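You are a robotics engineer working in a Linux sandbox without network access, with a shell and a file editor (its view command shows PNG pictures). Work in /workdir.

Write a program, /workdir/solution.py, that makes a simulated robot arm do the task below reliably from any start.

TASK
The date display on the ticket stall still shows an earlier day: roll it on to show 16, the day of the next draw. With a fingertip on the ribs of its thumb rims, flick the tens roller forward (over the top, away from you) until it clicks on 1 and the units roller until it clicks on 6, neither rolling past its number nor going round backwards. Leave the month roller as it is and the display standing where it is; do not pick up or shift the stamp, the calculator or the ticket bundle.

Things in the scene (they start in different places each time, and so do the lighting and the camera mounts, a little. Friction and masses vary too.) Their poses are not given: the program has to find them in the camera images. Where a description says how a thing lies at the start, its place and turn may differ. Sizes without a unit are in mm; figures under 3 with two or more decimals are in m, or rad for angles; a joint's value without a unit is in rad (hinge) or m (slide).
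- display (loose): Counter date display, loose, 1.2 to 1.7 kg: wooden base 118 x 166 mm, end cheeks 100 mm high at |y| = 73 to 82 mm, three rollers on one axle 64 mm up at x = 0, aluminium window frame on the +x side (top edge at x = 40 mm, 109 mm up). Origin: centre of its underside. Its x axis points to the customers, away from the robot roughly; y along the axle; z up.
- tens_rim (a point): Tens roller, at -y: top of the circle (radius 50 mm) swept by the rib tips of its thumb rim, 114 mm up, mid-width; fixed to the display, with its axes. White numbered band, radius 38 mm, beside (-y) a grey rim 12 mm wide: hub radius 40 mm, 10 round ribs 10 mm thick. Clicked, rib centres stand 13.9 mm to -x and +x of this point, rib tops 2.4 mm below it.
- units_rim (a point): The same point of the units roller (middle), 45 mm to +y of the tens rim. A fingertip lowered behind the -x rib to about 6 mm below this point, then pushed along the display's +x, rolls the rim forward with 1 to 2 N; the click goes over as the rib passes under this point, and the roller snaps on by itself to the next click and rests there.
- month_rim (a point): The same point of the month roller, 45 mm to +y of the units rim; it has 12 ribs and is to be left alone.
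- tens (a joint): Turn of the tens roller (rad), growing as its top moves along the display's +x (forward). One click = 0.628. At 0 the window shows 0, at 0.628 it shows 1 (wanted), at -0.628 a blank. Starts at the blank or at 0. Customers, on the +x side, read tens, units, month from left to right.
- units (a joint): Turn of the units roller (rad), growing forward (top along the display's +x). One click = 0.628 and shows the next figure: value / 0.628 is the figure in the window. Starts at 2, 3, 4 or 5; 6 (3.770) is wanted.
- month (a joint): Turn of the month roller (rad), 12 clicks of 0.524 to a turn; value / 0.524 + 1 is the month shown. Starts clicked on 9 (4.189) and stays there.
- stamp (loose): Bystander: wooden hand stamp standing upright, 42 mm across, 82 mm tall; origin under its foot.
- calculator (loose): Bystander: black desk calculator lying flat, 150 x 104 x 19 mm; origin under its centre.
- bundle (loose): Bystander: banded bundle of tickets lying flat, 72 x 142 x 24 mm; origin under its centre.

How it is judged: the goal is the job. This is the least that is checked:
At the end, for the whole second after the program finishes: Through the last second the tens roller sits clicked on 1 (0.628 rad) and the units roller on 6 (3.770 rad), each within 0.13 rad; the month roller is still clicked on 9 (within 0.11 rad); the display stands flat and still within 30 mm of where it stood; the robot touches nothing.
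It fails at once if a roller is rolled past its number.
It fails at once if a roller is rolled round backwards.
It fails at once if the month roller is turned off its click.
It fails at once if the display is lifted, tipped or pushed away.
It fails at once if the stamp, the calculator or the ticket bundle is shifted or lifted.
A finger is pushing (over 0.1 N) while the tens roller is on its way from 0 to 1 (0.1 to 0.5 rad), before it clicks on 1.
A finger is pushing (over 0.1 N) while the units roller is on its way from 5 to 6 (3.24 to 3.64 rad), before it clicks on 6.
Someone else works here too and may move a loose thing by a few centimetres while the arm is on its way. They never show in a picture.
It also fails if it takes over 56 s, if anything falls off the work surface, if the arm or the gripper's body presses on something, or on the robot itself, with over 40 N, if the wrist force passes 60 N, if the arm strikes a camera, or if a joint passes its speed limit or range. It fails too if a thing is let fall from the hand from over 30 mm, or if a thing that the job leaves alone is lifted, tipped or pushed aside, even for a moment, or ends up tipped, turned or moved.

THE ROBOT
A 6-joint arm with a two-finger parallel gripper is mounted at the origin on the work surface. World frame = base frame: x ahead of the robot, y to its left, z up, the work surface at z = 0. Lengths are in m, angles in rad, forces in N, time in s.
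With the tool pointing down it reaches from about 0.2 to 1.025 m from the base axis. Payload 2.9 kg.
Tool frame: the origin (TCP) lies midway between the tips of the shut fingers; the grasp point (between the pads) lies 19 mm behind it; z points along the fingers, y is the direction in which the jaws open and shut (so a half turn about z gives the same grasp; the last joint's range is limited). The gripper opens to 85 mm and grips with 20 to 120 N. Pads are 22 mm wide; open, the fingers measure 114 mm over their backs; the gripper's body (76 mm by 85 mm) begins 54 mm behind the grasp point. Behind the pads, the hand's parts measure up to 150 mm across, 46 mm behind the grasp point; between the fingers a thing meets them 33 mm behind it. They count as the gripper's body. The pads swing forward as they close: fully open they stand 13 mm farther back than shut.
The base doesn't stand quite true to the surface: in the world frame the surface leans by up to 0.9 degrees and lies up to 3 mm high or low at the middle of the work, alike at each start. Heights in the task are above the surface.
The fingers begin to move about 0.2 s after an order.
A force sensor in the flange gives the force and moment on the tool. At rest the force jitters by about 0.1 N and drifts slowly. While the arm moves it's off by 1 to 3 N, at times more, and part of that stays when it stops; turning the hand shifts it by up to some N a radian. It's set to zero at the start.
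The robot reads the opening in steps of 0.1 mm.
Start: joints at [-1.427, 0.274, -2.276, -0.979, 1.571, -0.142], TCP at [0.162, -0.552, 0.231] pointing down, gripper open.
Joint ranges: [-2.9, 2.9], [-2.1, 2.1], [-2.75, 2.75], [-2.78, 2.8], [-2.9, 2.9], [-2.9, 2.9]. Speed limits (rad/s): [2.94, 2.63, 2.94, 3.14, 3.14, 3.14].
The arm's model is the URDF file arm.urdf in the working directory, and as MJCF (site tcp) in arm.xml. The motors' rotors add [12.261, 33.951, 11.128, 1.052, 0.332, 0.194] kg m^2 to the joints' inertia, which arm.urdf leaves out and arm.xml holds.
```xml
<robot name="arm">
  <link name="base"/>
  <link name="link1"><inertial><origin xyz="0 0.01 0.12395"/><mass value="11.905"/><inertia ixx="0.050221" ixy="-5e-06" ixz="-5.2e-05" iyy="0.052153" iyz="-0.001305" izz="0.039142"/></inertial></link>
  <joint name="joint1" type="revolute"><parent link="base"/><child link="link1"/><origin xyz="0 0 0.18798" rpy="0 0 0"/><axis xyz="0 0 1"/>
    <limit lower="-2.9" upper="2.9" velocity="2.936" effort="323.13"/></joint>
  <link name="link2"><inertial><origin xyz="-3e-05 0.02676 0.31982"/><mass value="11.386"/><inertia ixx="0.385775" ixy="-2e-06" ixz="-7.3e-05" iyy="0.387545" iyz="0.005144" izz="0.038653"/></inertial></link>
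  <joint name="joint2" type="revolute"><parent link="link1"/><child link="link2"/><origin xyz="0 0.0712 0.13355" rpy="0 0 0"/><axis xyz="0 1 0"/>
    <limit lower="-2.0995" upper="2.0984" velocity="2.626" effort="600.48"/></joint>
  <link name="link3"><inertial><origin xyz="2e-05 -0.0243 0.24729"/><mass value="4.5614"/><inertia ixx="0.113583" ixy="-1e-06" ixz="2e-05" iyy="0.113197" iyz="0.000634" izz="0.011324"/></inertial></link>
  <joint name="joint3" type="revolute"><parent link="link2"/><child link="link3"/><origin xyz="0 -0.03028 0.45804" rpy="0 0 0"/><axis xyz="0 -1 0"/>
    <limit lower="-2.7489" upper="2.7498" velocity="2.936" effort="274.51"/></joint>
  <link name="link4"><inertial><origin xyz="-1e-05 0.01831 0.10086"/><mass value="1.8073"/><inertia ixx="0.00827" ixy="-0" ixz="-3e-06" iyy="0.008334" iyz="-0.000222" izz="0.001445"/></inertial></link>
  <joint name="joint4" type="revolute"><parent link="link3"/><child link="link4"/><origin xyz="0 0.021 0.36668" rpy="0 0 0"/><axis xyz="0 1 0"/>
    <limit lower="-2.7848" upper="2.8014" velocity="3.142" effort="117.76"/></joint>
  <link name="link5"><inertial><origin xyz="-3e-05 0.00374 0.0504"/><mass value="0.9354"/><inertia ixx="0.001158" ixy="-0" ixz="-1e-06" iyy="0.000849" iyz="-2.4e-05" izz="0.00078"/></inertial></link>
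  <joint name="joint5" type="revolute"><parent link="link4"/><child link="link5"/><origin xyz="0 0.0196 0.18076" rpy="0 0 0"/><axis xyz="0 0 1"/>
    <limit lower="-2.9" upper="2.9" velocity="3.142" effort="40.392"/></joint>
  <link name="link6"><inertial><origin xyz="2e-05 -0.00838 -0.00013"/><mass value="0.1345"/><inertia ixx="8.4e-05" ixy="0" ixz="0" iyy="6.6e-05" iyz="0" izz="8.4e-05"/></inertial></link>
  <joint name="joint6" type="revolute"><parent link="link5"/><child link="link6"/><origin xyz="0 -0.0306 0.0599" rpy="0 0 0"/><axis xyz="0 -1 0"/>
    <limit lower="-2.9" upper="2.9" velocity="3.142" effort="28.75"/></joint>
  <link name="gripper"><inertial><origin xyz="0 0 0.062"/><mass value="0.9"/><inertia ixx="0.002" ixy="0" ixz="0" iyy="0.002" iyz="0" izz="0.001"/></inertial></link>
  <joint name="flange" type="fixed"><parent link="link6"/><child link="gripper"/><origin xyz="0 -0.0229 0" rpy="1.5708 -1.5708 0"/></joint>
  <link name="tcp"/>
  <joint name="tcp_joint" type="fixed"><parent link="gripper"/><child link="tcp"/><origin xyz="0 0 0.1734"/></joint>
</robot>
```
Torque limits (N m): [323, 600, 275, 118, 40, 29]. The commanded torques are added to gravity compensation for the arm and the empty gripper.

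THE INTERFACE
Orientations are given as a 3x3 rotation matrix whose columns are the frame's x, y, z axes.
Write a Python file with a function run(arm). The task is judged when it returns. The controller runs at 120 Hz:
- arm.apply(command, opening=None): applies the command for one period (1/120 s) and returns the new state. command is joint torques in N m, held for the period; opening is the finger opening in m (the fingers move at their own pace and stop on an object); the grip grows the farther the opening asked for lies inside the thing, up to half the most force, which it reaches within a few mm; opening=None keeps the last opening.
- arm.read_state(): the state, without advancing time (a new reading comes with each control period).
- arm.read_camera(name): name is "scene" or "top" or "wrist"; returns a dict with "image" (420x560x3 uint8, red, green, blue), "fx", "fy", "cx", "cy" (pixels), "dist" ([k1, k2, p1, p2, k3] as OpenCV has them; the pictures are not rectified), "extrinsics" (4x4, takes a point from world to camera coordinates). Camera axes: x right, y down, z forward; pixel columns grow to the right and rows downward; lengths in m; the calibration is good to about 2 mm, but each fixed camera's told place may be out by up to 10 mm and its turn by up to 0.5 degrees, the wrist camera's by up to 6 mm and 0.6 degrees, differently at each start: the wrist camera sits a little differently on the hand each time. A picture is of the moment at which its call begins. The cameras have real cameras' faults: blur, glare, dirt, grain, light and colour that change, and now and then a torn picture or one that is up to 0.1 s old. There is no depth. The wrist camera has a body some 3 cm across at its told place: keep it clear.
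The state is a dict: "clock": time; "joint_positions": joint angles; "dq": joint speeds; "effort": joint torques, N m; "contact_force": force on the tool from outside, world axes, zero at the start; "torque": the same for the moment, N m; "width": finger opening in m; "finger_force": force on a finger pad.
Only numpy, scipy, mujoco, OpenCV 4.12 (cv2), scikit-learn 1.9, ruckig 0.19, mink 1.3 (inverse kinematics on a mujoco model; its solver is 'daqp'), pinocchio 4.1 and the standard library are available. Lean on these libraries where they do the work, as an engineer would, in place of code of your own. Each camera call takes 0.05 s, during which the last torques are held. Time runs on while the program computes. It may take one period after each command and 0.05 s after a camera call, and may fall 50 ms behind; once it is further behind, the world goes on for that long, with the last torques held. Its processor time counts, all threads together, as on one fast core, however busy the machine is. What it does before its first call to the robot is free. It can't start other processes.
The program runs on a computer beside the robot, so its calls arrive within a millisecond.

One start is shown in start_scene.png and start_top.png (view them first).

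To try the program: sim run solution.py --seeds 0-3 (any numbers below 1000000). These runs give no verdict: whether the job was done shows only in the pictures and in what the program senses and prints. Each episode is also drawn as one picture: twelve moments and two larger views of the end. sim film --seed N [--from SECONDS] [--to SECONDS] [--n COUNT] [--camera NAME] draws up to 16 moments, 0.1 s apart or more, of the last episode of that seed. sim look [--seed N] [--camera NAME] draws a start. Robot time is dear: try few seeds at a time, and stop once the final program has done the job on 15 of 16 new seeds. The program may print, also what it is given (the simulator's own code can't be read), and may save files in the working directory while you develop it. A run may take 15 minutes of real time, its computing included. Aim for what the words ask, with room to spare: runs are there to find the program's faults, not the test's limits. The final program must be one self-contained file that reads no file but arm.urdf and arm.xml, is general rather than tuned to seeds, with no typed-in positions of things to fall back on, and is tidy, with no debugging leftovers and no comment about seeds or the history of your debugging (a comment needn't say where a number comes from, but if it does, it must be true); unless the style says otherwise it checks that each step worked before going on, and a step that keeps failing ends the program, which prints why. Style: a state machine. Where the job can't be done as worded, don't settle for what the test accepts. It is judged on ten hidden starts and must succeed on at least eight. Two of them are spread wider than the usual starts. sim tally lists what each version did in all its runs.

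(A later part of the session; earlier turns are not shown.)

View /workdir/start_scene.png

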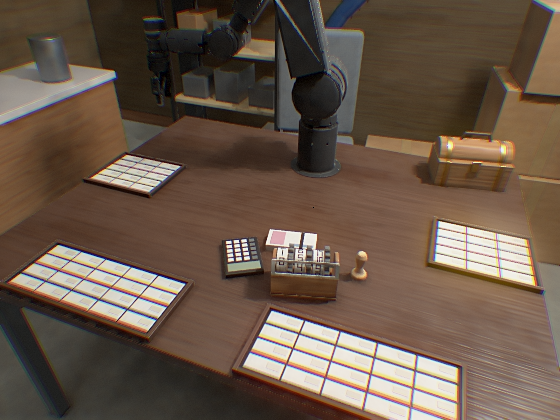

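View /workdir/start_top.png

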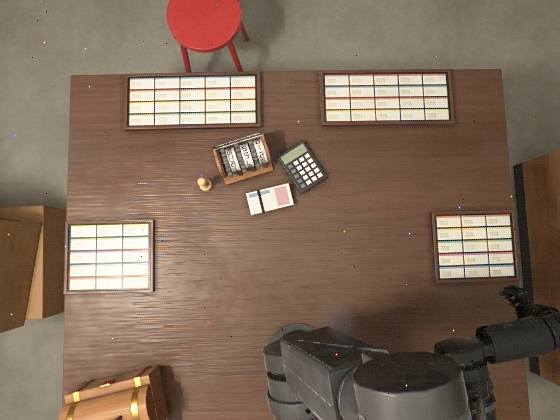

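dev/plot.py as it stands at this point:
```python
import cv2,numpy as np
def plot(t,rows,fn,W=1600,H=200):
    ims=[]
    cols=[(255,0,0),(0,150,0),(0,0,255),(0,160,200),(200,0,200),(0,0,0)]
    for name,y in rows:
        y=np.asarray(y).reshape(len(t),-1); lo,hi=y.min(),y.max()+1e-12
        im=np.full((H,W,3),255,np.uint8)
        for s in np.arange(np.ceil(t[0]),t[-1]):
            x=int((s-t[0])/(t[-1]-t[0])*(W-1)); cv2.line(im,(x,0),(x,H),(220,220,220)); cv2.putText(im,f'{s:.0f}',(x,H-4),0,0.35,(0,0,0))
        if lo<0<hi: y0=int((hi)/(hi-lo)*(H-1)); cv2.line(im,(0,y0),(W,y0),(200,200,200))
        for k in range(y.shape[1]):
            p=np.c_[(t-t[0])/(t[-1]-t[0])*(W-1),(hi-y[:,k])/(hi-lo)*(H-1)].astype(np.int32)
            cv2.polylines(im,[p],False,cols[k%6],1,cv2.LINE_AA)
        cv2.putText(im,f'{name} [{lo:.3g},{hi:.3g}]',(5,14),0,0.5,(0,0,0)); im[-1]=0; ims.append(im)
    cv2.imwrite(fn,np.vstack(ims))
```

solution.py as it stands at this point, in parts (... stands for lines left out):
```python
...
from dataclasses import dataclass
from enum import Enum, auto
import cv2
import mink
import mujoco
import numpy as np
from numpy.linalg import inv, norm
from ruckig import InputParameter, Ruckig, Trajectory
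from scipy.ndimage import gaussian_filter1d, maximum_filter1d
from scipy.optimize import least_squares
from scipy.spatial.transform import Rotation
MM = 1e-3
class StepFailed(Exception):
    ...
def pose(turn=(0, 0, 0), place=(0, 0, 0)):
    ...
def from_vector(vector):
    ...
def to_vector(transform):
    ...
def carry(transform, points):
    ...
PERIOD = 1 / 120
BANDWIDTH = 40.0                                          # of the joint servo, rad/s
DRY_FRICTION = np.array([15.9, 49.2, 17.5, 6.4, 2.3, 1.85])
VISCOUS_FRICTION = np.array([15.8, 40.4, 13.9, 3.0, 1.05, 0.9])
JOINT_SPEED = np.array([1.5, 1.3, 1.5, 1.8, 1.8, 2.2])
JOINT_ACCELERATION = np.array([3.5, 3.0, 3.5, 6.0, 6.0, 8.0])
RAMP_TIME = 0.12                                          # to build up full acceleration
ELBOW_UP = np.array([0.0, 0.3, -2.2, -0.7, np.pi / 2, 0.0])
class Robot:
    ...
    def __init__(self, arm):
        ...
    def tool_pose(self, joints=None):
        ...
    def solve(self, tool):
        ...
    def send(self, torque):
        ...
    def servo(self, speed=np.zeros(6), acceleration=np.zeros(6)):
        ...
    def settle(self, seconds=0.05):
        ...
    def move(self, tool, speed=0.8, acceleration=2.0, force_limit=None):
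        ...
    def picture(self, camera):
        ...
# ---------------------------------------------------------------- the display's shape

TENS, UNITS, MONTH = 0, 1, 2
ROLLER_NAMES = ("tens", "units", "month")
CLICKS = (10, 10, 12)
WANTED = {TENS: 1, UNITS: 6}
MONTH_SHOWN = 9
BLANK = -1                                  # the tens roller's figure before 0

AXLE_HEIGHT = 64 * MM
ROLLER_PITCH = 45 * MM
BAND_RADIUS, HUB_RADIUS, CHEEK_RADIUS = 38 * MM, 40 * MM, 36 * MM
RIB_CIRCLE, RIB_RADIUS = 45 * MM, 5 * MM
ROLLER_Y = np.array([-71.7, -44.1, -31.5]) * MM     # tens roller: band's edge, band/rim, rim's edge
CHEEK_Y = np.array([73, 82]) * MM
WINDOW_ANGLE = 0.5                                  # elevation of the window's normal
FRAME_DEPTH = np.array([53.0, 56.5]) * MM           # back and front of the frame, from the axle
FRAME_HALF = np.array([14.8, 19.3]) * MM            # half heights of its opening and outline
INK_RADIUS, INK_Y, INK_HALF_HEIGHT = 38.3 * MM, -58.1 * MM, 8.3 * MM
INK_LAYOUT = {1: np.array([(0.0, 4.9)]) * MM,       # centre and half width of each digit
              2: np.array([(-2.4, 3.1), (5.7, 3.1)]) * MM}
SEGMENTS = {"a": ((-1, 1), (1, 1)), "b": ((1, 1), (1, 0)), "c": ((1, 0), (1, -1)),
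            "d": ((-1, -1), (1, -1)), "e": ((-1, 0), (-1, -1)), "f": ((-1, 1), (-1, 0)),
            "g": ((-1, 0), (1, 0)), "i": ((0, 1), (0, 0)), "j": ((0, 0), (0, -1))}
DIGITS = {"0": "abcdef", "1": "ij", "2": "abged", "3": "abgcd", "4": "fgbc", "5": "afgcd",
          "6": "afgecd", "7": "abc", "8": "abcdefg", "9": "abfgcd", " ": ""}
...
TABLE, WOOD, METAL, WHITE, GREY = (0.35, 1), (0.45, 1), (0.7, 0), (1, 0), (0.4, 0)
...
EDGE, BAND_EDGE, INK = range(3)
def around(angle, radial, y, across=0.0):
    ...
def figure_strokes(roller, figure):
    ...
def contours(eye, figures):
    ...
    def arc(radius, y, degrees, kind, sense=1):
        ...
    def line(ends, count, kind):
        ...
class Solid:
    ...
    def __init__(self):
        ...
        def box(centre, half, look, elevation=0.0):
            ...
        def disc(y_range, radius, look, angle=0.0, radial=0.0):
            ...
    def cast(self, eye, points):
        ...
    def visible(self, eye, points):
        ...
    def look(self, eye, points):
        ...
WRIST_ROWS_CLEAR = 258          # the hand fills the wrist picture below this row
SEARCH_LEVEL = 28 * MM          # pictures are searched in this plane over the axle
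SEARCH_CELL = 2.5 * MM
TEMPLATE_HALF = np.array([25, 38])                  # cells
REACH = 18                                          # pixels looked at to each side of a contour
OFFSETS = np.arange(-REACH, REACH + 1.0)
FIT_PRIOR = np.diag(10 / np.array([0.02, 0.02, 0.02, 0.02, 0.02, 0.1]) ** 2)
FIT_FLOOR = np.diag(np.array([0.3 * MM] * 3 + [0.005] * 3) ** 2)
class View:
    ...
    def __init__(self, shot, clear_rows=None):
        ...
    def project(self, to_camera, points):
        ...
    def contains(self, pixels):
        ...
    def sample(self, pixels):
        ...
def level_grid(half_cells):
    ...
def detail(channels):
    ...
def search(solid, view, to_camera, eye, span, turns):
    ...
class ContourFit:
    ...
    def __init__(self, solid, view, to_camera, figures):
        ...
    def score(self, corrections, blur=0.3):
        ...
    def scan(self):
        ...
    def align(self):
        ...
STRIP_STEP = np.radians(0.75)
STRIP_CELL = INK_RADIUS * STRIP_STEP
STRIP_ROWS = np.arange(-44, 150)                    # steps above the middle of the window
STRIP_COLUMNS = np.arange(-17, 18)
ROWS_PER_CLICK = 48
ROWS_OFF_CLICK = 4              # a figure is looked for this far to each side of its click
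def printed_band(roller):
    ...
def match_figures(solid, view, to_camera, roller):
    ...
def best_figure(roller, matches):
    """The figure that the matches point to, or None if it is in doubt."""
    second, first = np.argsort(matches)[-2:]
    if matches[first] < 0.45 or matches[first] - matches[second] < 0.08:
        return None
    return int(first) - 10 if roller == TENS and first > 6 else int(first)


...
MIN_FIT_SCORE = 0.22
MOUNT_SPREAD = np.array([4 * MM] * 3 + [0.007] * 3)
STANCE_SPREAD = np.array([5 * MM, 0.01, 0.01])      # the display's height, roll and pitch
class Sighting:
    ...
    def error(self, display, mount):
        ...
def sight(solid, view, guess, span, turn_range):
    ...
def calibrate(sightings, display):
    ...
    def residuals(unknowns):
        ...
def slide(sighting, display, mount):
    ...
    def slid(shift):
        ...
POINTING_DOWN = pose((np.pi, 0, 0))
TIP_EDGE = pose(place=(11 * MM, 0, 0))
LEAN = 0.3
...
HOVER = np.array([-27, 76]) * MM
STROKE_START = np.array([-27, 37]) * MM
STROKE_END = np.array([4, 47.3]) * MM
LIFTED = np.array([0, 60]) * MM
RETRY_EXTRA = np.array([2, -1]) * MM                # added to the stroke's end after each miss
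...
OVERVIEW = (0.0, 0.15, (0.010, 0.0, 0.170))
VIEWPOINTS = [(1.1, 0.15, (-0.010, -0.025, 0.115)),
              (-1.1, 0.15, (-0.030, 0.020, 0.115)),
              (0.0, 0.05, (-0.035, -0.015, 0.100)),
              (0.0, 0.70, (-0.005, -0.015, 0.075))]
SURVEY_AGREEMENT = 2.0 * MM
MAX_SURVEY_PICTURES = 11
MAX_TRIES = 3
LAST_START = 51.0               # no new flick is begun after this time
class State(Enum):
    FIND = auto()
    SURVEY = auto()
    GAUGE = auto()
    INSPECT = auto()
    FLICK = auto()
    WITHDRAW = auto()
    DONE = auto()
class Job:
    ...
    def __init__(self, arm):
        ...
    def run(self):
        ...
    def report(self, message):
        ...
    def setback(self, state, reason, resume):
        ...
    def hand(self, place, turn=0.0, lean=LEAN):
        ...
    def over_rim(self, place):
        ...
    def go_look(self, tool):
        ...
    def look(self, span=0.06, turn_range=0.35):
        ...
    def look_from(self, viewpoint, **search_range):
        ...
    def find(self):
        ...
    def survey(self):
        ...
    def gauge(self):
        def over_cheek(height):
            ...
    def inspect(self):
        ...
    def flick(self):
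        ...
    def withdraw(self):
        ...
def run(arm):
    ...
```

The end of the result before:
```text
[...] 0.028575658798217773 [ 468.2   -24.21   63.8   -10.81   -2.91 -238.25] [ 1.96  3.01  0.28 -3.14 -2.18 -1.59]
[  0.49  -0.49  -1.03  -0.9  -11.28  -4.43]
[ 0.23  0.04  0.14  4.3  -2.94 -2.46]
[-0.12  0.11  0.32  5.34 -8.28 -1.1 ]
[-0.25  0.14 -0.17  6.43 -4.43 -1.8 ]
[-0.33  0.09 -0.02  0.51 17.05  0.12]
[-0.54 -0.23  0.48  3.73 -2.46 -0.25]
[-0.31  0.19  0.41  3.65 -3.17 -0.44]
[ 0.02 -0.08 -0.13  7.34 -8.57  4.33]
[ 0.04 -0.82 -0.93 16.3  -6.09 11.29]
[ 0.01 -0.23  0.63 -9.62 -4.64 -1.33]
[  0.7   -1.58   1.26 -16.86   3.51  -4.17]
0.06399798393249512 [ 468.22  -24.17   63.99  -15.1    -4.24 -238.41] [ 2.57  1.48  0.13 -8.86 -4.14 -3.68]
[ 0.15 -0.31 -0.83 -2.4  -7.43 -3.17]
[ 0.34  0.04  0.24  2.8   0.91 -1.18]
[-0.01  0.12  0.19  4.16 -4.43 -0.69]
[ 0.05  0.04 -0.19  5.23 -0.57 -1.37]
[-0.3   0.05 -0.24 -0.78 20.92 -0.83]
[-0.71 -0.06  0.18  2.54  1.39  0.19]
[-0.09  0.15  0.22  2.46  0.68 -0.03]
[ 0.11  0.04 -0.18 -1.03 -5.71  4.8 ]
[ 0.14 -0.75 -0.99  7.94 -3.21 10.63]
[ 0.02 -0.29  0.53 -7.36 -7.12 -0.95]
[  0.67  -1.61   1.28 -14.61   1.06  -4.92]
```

```bash
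cd /workdir; python3 - <<'E'
s=open('solution.py').read()
s=s.replace('''    second, first = np.argsort(matches)[-2:]
    if matches[first] < 0.45 or matches[first] - matches[second] < 0.08:
        return None
    return int(first) - 10 if roller == TENS and first > 6 else int(first)
''','''    *_, second, first = sorted(POSSIBLE[roller], key=lambda figure: matches[figure])
    return first if matches[first] > 0.45 and matches[first] - matches[second] > 0.08 else None
''').replace("BLANK = -1                                  # the tens roller's figure before 0\n","POSSIBLE = {TENS: range(-1, 3), UNITS: range(2, 8)}     # -1 is the blank\n")
open('solution.py','w').write(s)
E
cat solution.py dev/hook.py > dev/s.py; sim run dev/s.py --seeds 0-1
```

```text
seed 0: ran (25.36 s, 1.27 s of it while the program computed)
  peaks (forces smoothed over 0.04 s; joint_speed as a share of its limit): {'wrist_N': 4.06, 'joint_speed': 0.7}
  printed:
      7.7 s  display at [ 0.468 -0.024  0.063], views agree within 0.5 mm
     11.4 s  touched the cheek -2.1 mm from where it was seen
     12.1 s  tens 0, units 4
     15.6 s  tens 1, units 4
     19.6 s  tens 1, units 5
     23.1 s  tens 1, units 6
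     24.1 s  done: the display shows 16
    dev/runs/000_979.pkl mount [ 2.   2.3  0.1 -6.8 -2.9  0.2] disp [ 468.6  -24.6   63.5  -13.2   -1.4 -232.6]
seed 1: ran (32.36 s, 1.38 s of it while the program computed)
  peaks (forces smoothed over 0.04 s; joint_speed as a share of its limit): {'wrist_N': 6.19, 'joint_speed': 0.7}
  printed:
      7.9 s  display at [0.463 0.163 0.06 ], views agree within 0.6 mm
     11.5 s  touched the cheek -1.1 mm from where it was seen
     12.2 s  tens -1, units 3
     15.7 s  tens 0, units 3
     19.2 s  tens 1, units 3
     23.1 s  tens 1, units 4
     26.6 s  tens 1, units 5
     30.1 s  tens 1, units 6
     31.1 s  done: the display shows 16
    dev/runs/001_130.pkl mount [-3.6  2.1  0.6 -5.1 -2.6  1. ] disp [462.8 163.1  59.6  -5.3  -1.3 788.9]
seed 0 drawn, picture: /workdir/pics/film_5_0.png
seed 1 drawn, picture: /workdir/pics/film_5_1.png
2 run
```

```bash
cd /workdir; cat > dev/show.py <<'E'
import sys,pickle; sys.path[:0]=['.','dev']
from solution import *
from plot import plot
L=pickle.load(open(sys.argv[1],'rb')); l=L['log']; S=Solid()
m=mujoco.MjModel.from_xml_path('arm.xml'); d=mujoco.MjData(m)
def tip(q):
    d.qpos[:]=q; mujoco.mj_kinematics(m,d); return carry(inv(L['display']),d.site_xpos[0]+d.site_xmat[0].reshape(3,3)@[.011,0,0])
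t0,t1=(float(sys.argv[2]),float(sys.argv[3])) if len(sys.argv)>2 else (8,99)
l=l[(l[:,0]>t0)&(l[:,0]<t1)]
P=np.array([tip(q) for q in l[:,13:19]]); R=np.array([tip(q) for q in l[:,1:7]])
F=l[:,31:34]@L['display'][:3,:3]; F-=np.median(F,0)
plot(l[:,0],[('x',P[:,0]*1e3),('z',P[:,2]*1e3),('err mm',(P-R)*1e3),('F',F),('T',l[:,34:37]-np.median(l[:,34:37],0))],'dev/p.png')
ims=[]
for c in L['shots']:
    if not c['wrist']: continue
    im=c['image'][:300,:,::-1].copy(); v=View(c,258); s=c.get('sight')
    if s:
        eye=inv(s['to_camera'])[:3,3]; p,_,k=contours(eye,{}); p=p[S.visible(eye,p)]
        for u in v.project(s['to_camera'],p): cv2.circle(im,tuple(np.rint(u).astype(int)),0,(255,0,0))
        cv2.putText(im,f"{c['t']:.1f} {s['score']:.2f} {[best_figure(r,s['matches'][r]) for r in (0,1)]}",(5,290),0,.6,(0,255,0),2)
    d.qpos[:]=c['q']; mujoco.mj_kinematics(m,d); T=np.eye(4); T[:3,:3]=d.site_xmat[0].reshape(3,3); T[:3,3]=d.site_xpos[0]
    for u in v.project(L['mount']@v.extrinsics@T,np.array([[.011,y,0] for y in(-.007,0,.007)])): cv2.circle(im,tuple(np.rint(u).astype(int)),1,(0,0,255),-1)
    ims.append(im)
while len(ims)%3: ims.append(ims[0]*0)
cv2.imwrite('dev/m.png',np.vstack([np.hstack(ims[i:i+3]) for i in range(0,len(ims),3)]))
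E
python3 dev/show.py dev/runs/001*.pkl 8 23
```

View /workdir/dev/p.png

View /workdir/dev/m.png

View /workdir/pics/film_5_1.png

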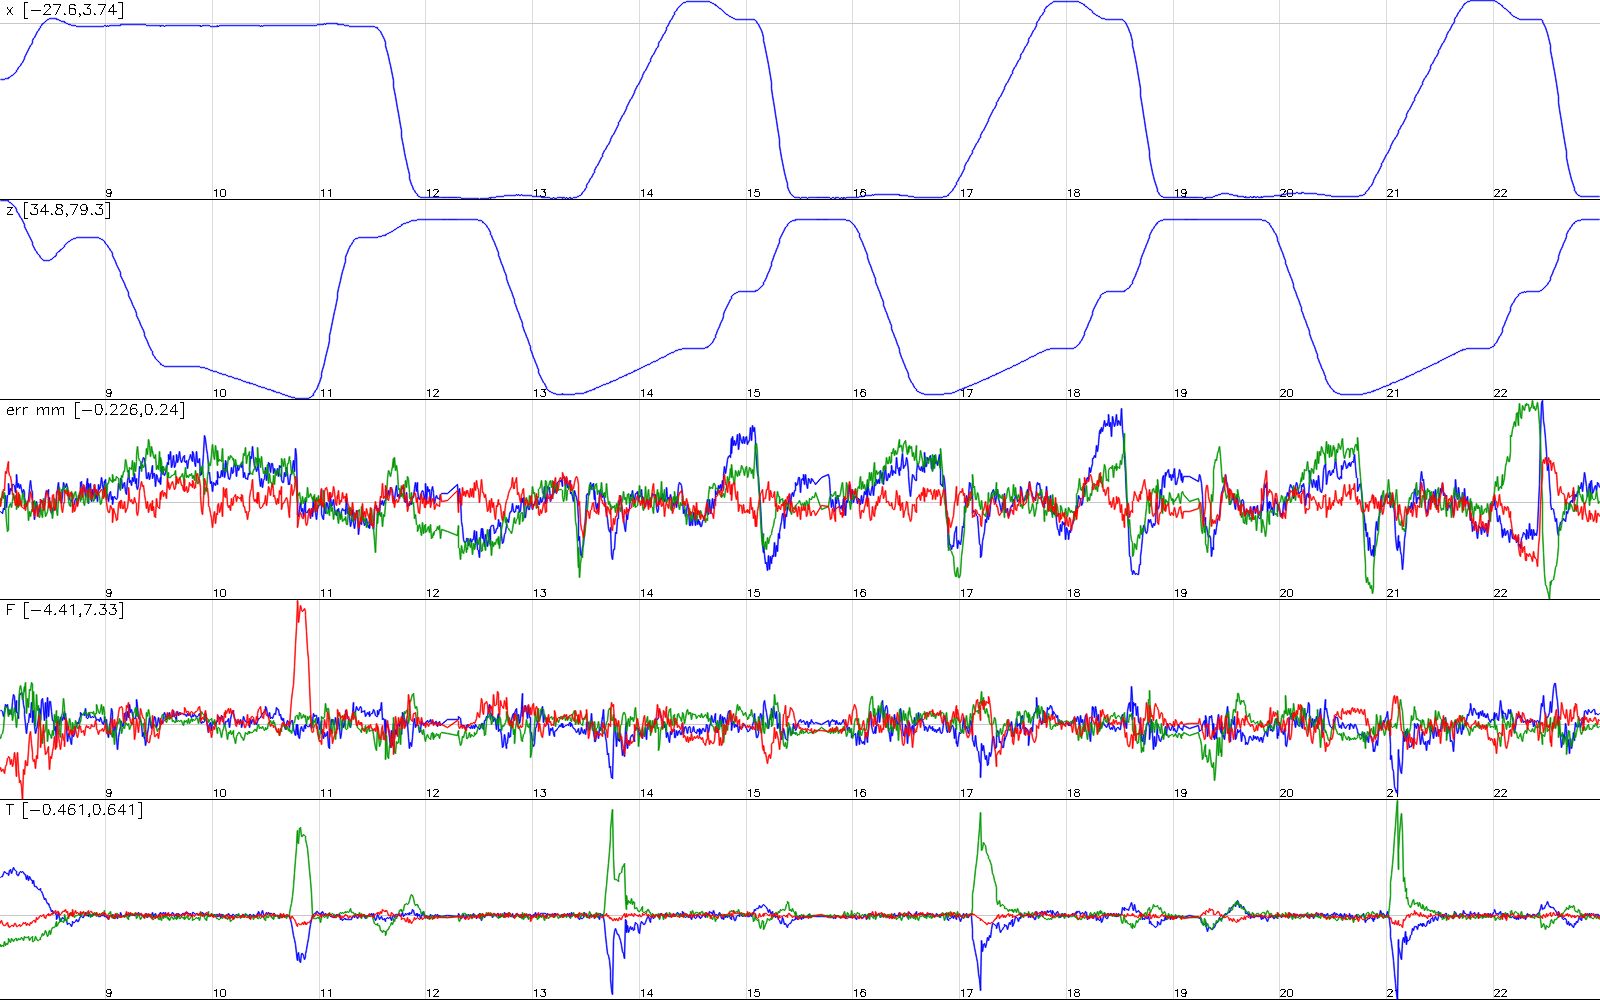

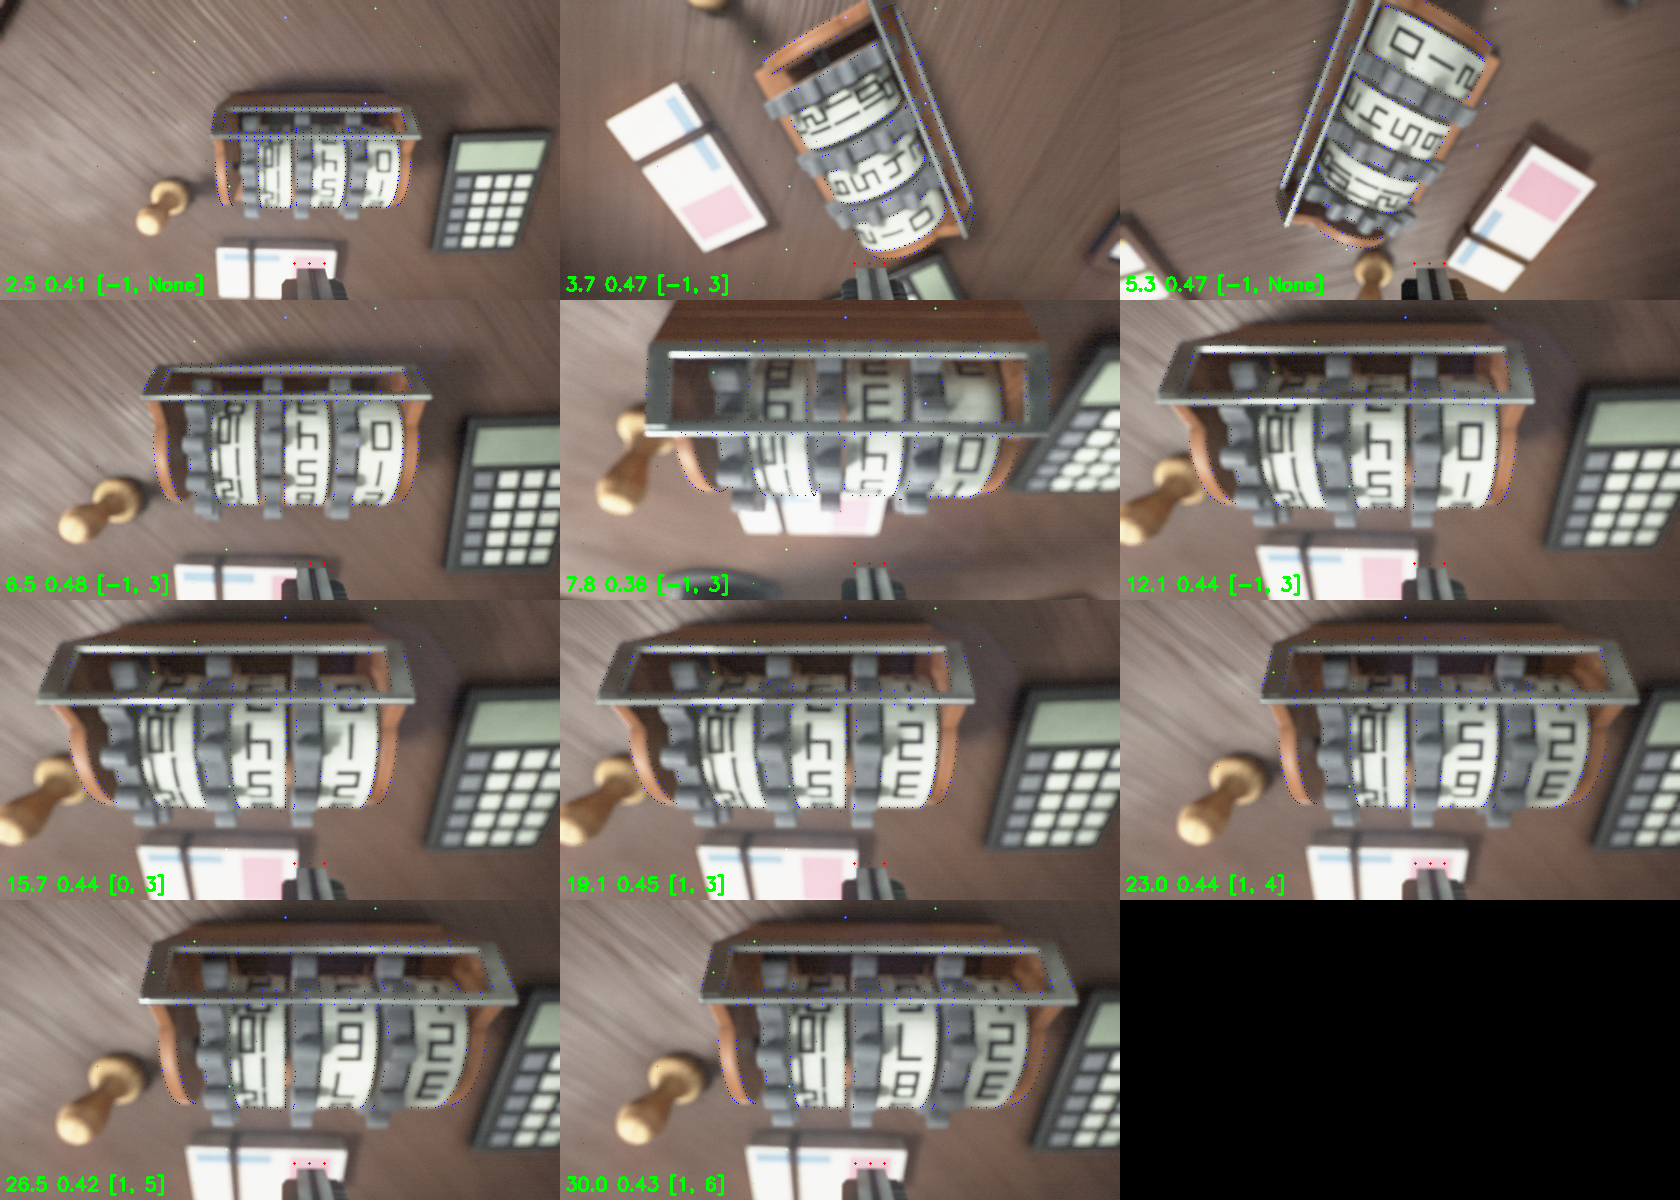

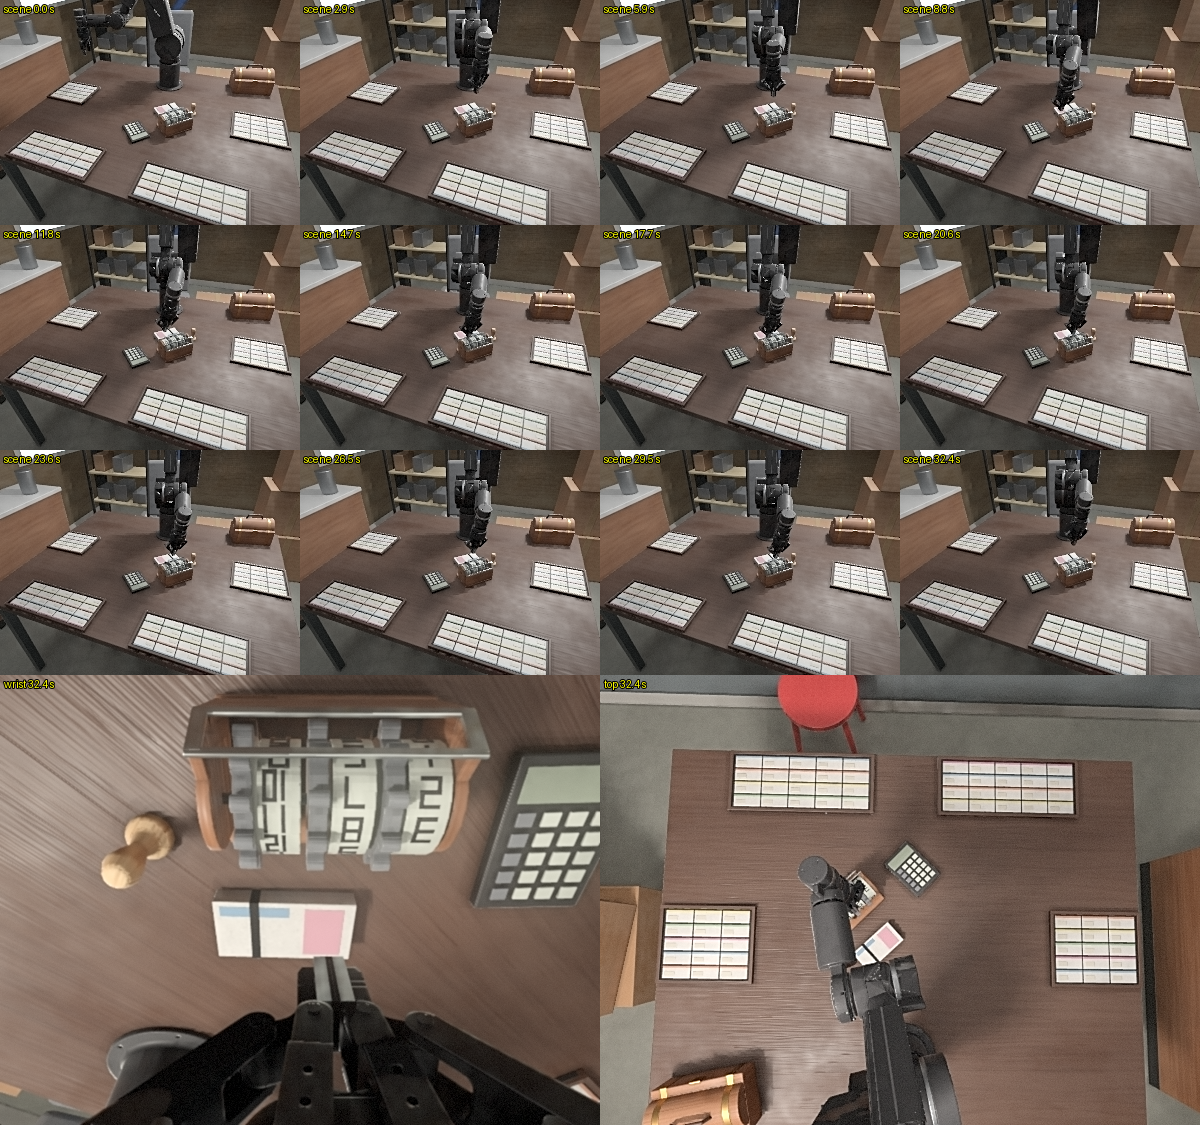

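```bash
cd /workdir; cat > dev/strokes.py <<'E'
import sys,pickle; sys.path[:0]=['.','dev']
from solution import *
from plot import plot
np.set_printoptions(precision=2,suppress=True,linewidth=200)
m=mujoco.MjModel.from_xml_path('arm.xml'); d=mujoco.MjData(m)
xs=np.arange(-26,3.5,.2); rows=[]; FF=[]
for f in sys.argv[1:]:
    L=pickle.load(open(f,'rb')); l=L['log']; R=L['display'][:3,:3]
    def tip(q):
        d.qpos[:]=q; mujoco.mj_kinematics(m,d); return carry(inv(L['display']),d.site_xpos[0]+d.site_xmat[0].reshape(3,3)@[.011,0,0])*1e3
    P=np.array([tip(q) for q in l[:,13:19]]); F=l[:,31:34]@R; T=l[:,34:37]@R
    st=[i for i in range(len(l)-1) if P[i,0]<-25.5<=P[i+1,0] and P[i,2]<43]; N=[]
    for i in st:
        j=i
        while P[j,0]<3.3 and P[j,2]<52: j+=1
        N.append(np.interp(xs,P[i:j,0],-(T[i:j,1]-T[i-20:i,1].mean())/-.17))
        FF.append([np.interp(xs,P[i:j,0],F[i:j,k]-F[i-20:i+5,k].mean()) for k in range(3)])
    if N: rows.append((f,np.array(N).T)); print(f,'peak',np.max(N,1),'onset',[round(xs[np.argmax(n>.3)],1) for n in N],'end',[round(xs[len(xs)-1-np.argmax(n[::-1]>.2)],1) for n in N])
    ss=[Sighting(**c['sight']) for c in L['shots'] if c.get('sight')]
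    print(' shifts',[tuple(np.round(to_vector(inv(L['display'])@slide(s,L['display'],L['mount']))[[0,1,5]]*1e3,1).tolist()) for s in ss[5:]])
rows.append(('mean F',np.mean(FF,0).T))
plot(xs,rows[-8:],'dev/p.png',H=240)
E
python3 dev/strokes.py dev/runs/00*; python3 - <<'E'
import pickle,glob,sys
for f in sorted(glob.glob('/workdir/dev/runs/*')):
    L=pickle.load(open(f,'rb')); pickle.dump((0,L['log']),open('/tmp/l.pkl','wb'))
E
cp dev/p.png dev/m.png; python3 dev/fric.py /tmp/l.pkl | sed -n 2,7p
```

View /workdir/dev/m.png

```text
dev/runs/000_979.pkl peak [3.38 4.49 4.81] onset [np.float64(-20.0), np.float64(-19.4), np.float64(-19.6)] end [np.float64(-6.0), np.float64(-7.4), np.float64(-5.4)]
 shifts [(-0.3, 0.2, -2.2), (-0.2, 0.2, -1.2), (-0.1, -0.0, -0.1), (0.0, 0.0, 0.0)]
dev/runs/001_130.pkl peak [4.05 4.06 4.46 4.12 2.95] onset [np.float64(-20.0), np.float64(-20.2), np.float64(-19.6), np.float64(-19.8), np.float64(-19.8)] end [np.float64(-5.8), np.float64(-5.8), np.float64(-7.0), np.float64(-8.8), np.float64(-6.4)]
 shifts [(-0.3, 0.4, -3.5), (-0.3, 0.4, -3.3), (-0.3, 0.4, -3.4), (0.0, -0.0, -0.5), (-0.1, 0.0, 0.6), (0.0, 0.0, -0.0)]
0 [np.float64(0.53), np.float64(0.47), np.float64(1.1), np.float64(1.81), np.float64(2.54)] [16.018 15.641 -0.009 -0.292] G 0.0 0.0
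1 [np.float64(1.9), np.float64(1.88), np.float64(4.32), np.float64(6.94), np.float64(9.47)] [47.944 53.972 -0.038 -1.018] G -49.50209063391147 -28.12505652334046
2 [np.float64(0.57), np.float64(0.52), np.float64(1.19), np.float64(1.94), np.float64(2.72)] [17.266 15.613 -0.01  -0.265] G 11.0162541364273 21.524181887798726
3 [np.float64(0.13), np.float64(0.11), np.float64(0.18), np.float64(0.29), np.float64(0.42)] [ 6.333  3.251 -0.005 -0.026] G -6.372743821209159 -4.526835777098292
4 [np.float64(0.01), np.float64(0.02), np.float64(0.04), np.float64(0.06), np.float64(0.09)] [2.271 1.027 0.002 0.   ] G -0.26007560946986563 0.06737619768623615
5 [np.float64(0.03), np.float64(0.02), np.float64(0.04), np.float64(0.07), np.float64(0.1)] [ 1.854  0.895 -0.001 -0.006] G -1.83258793517993e-05 2.20730117156398e-06
```

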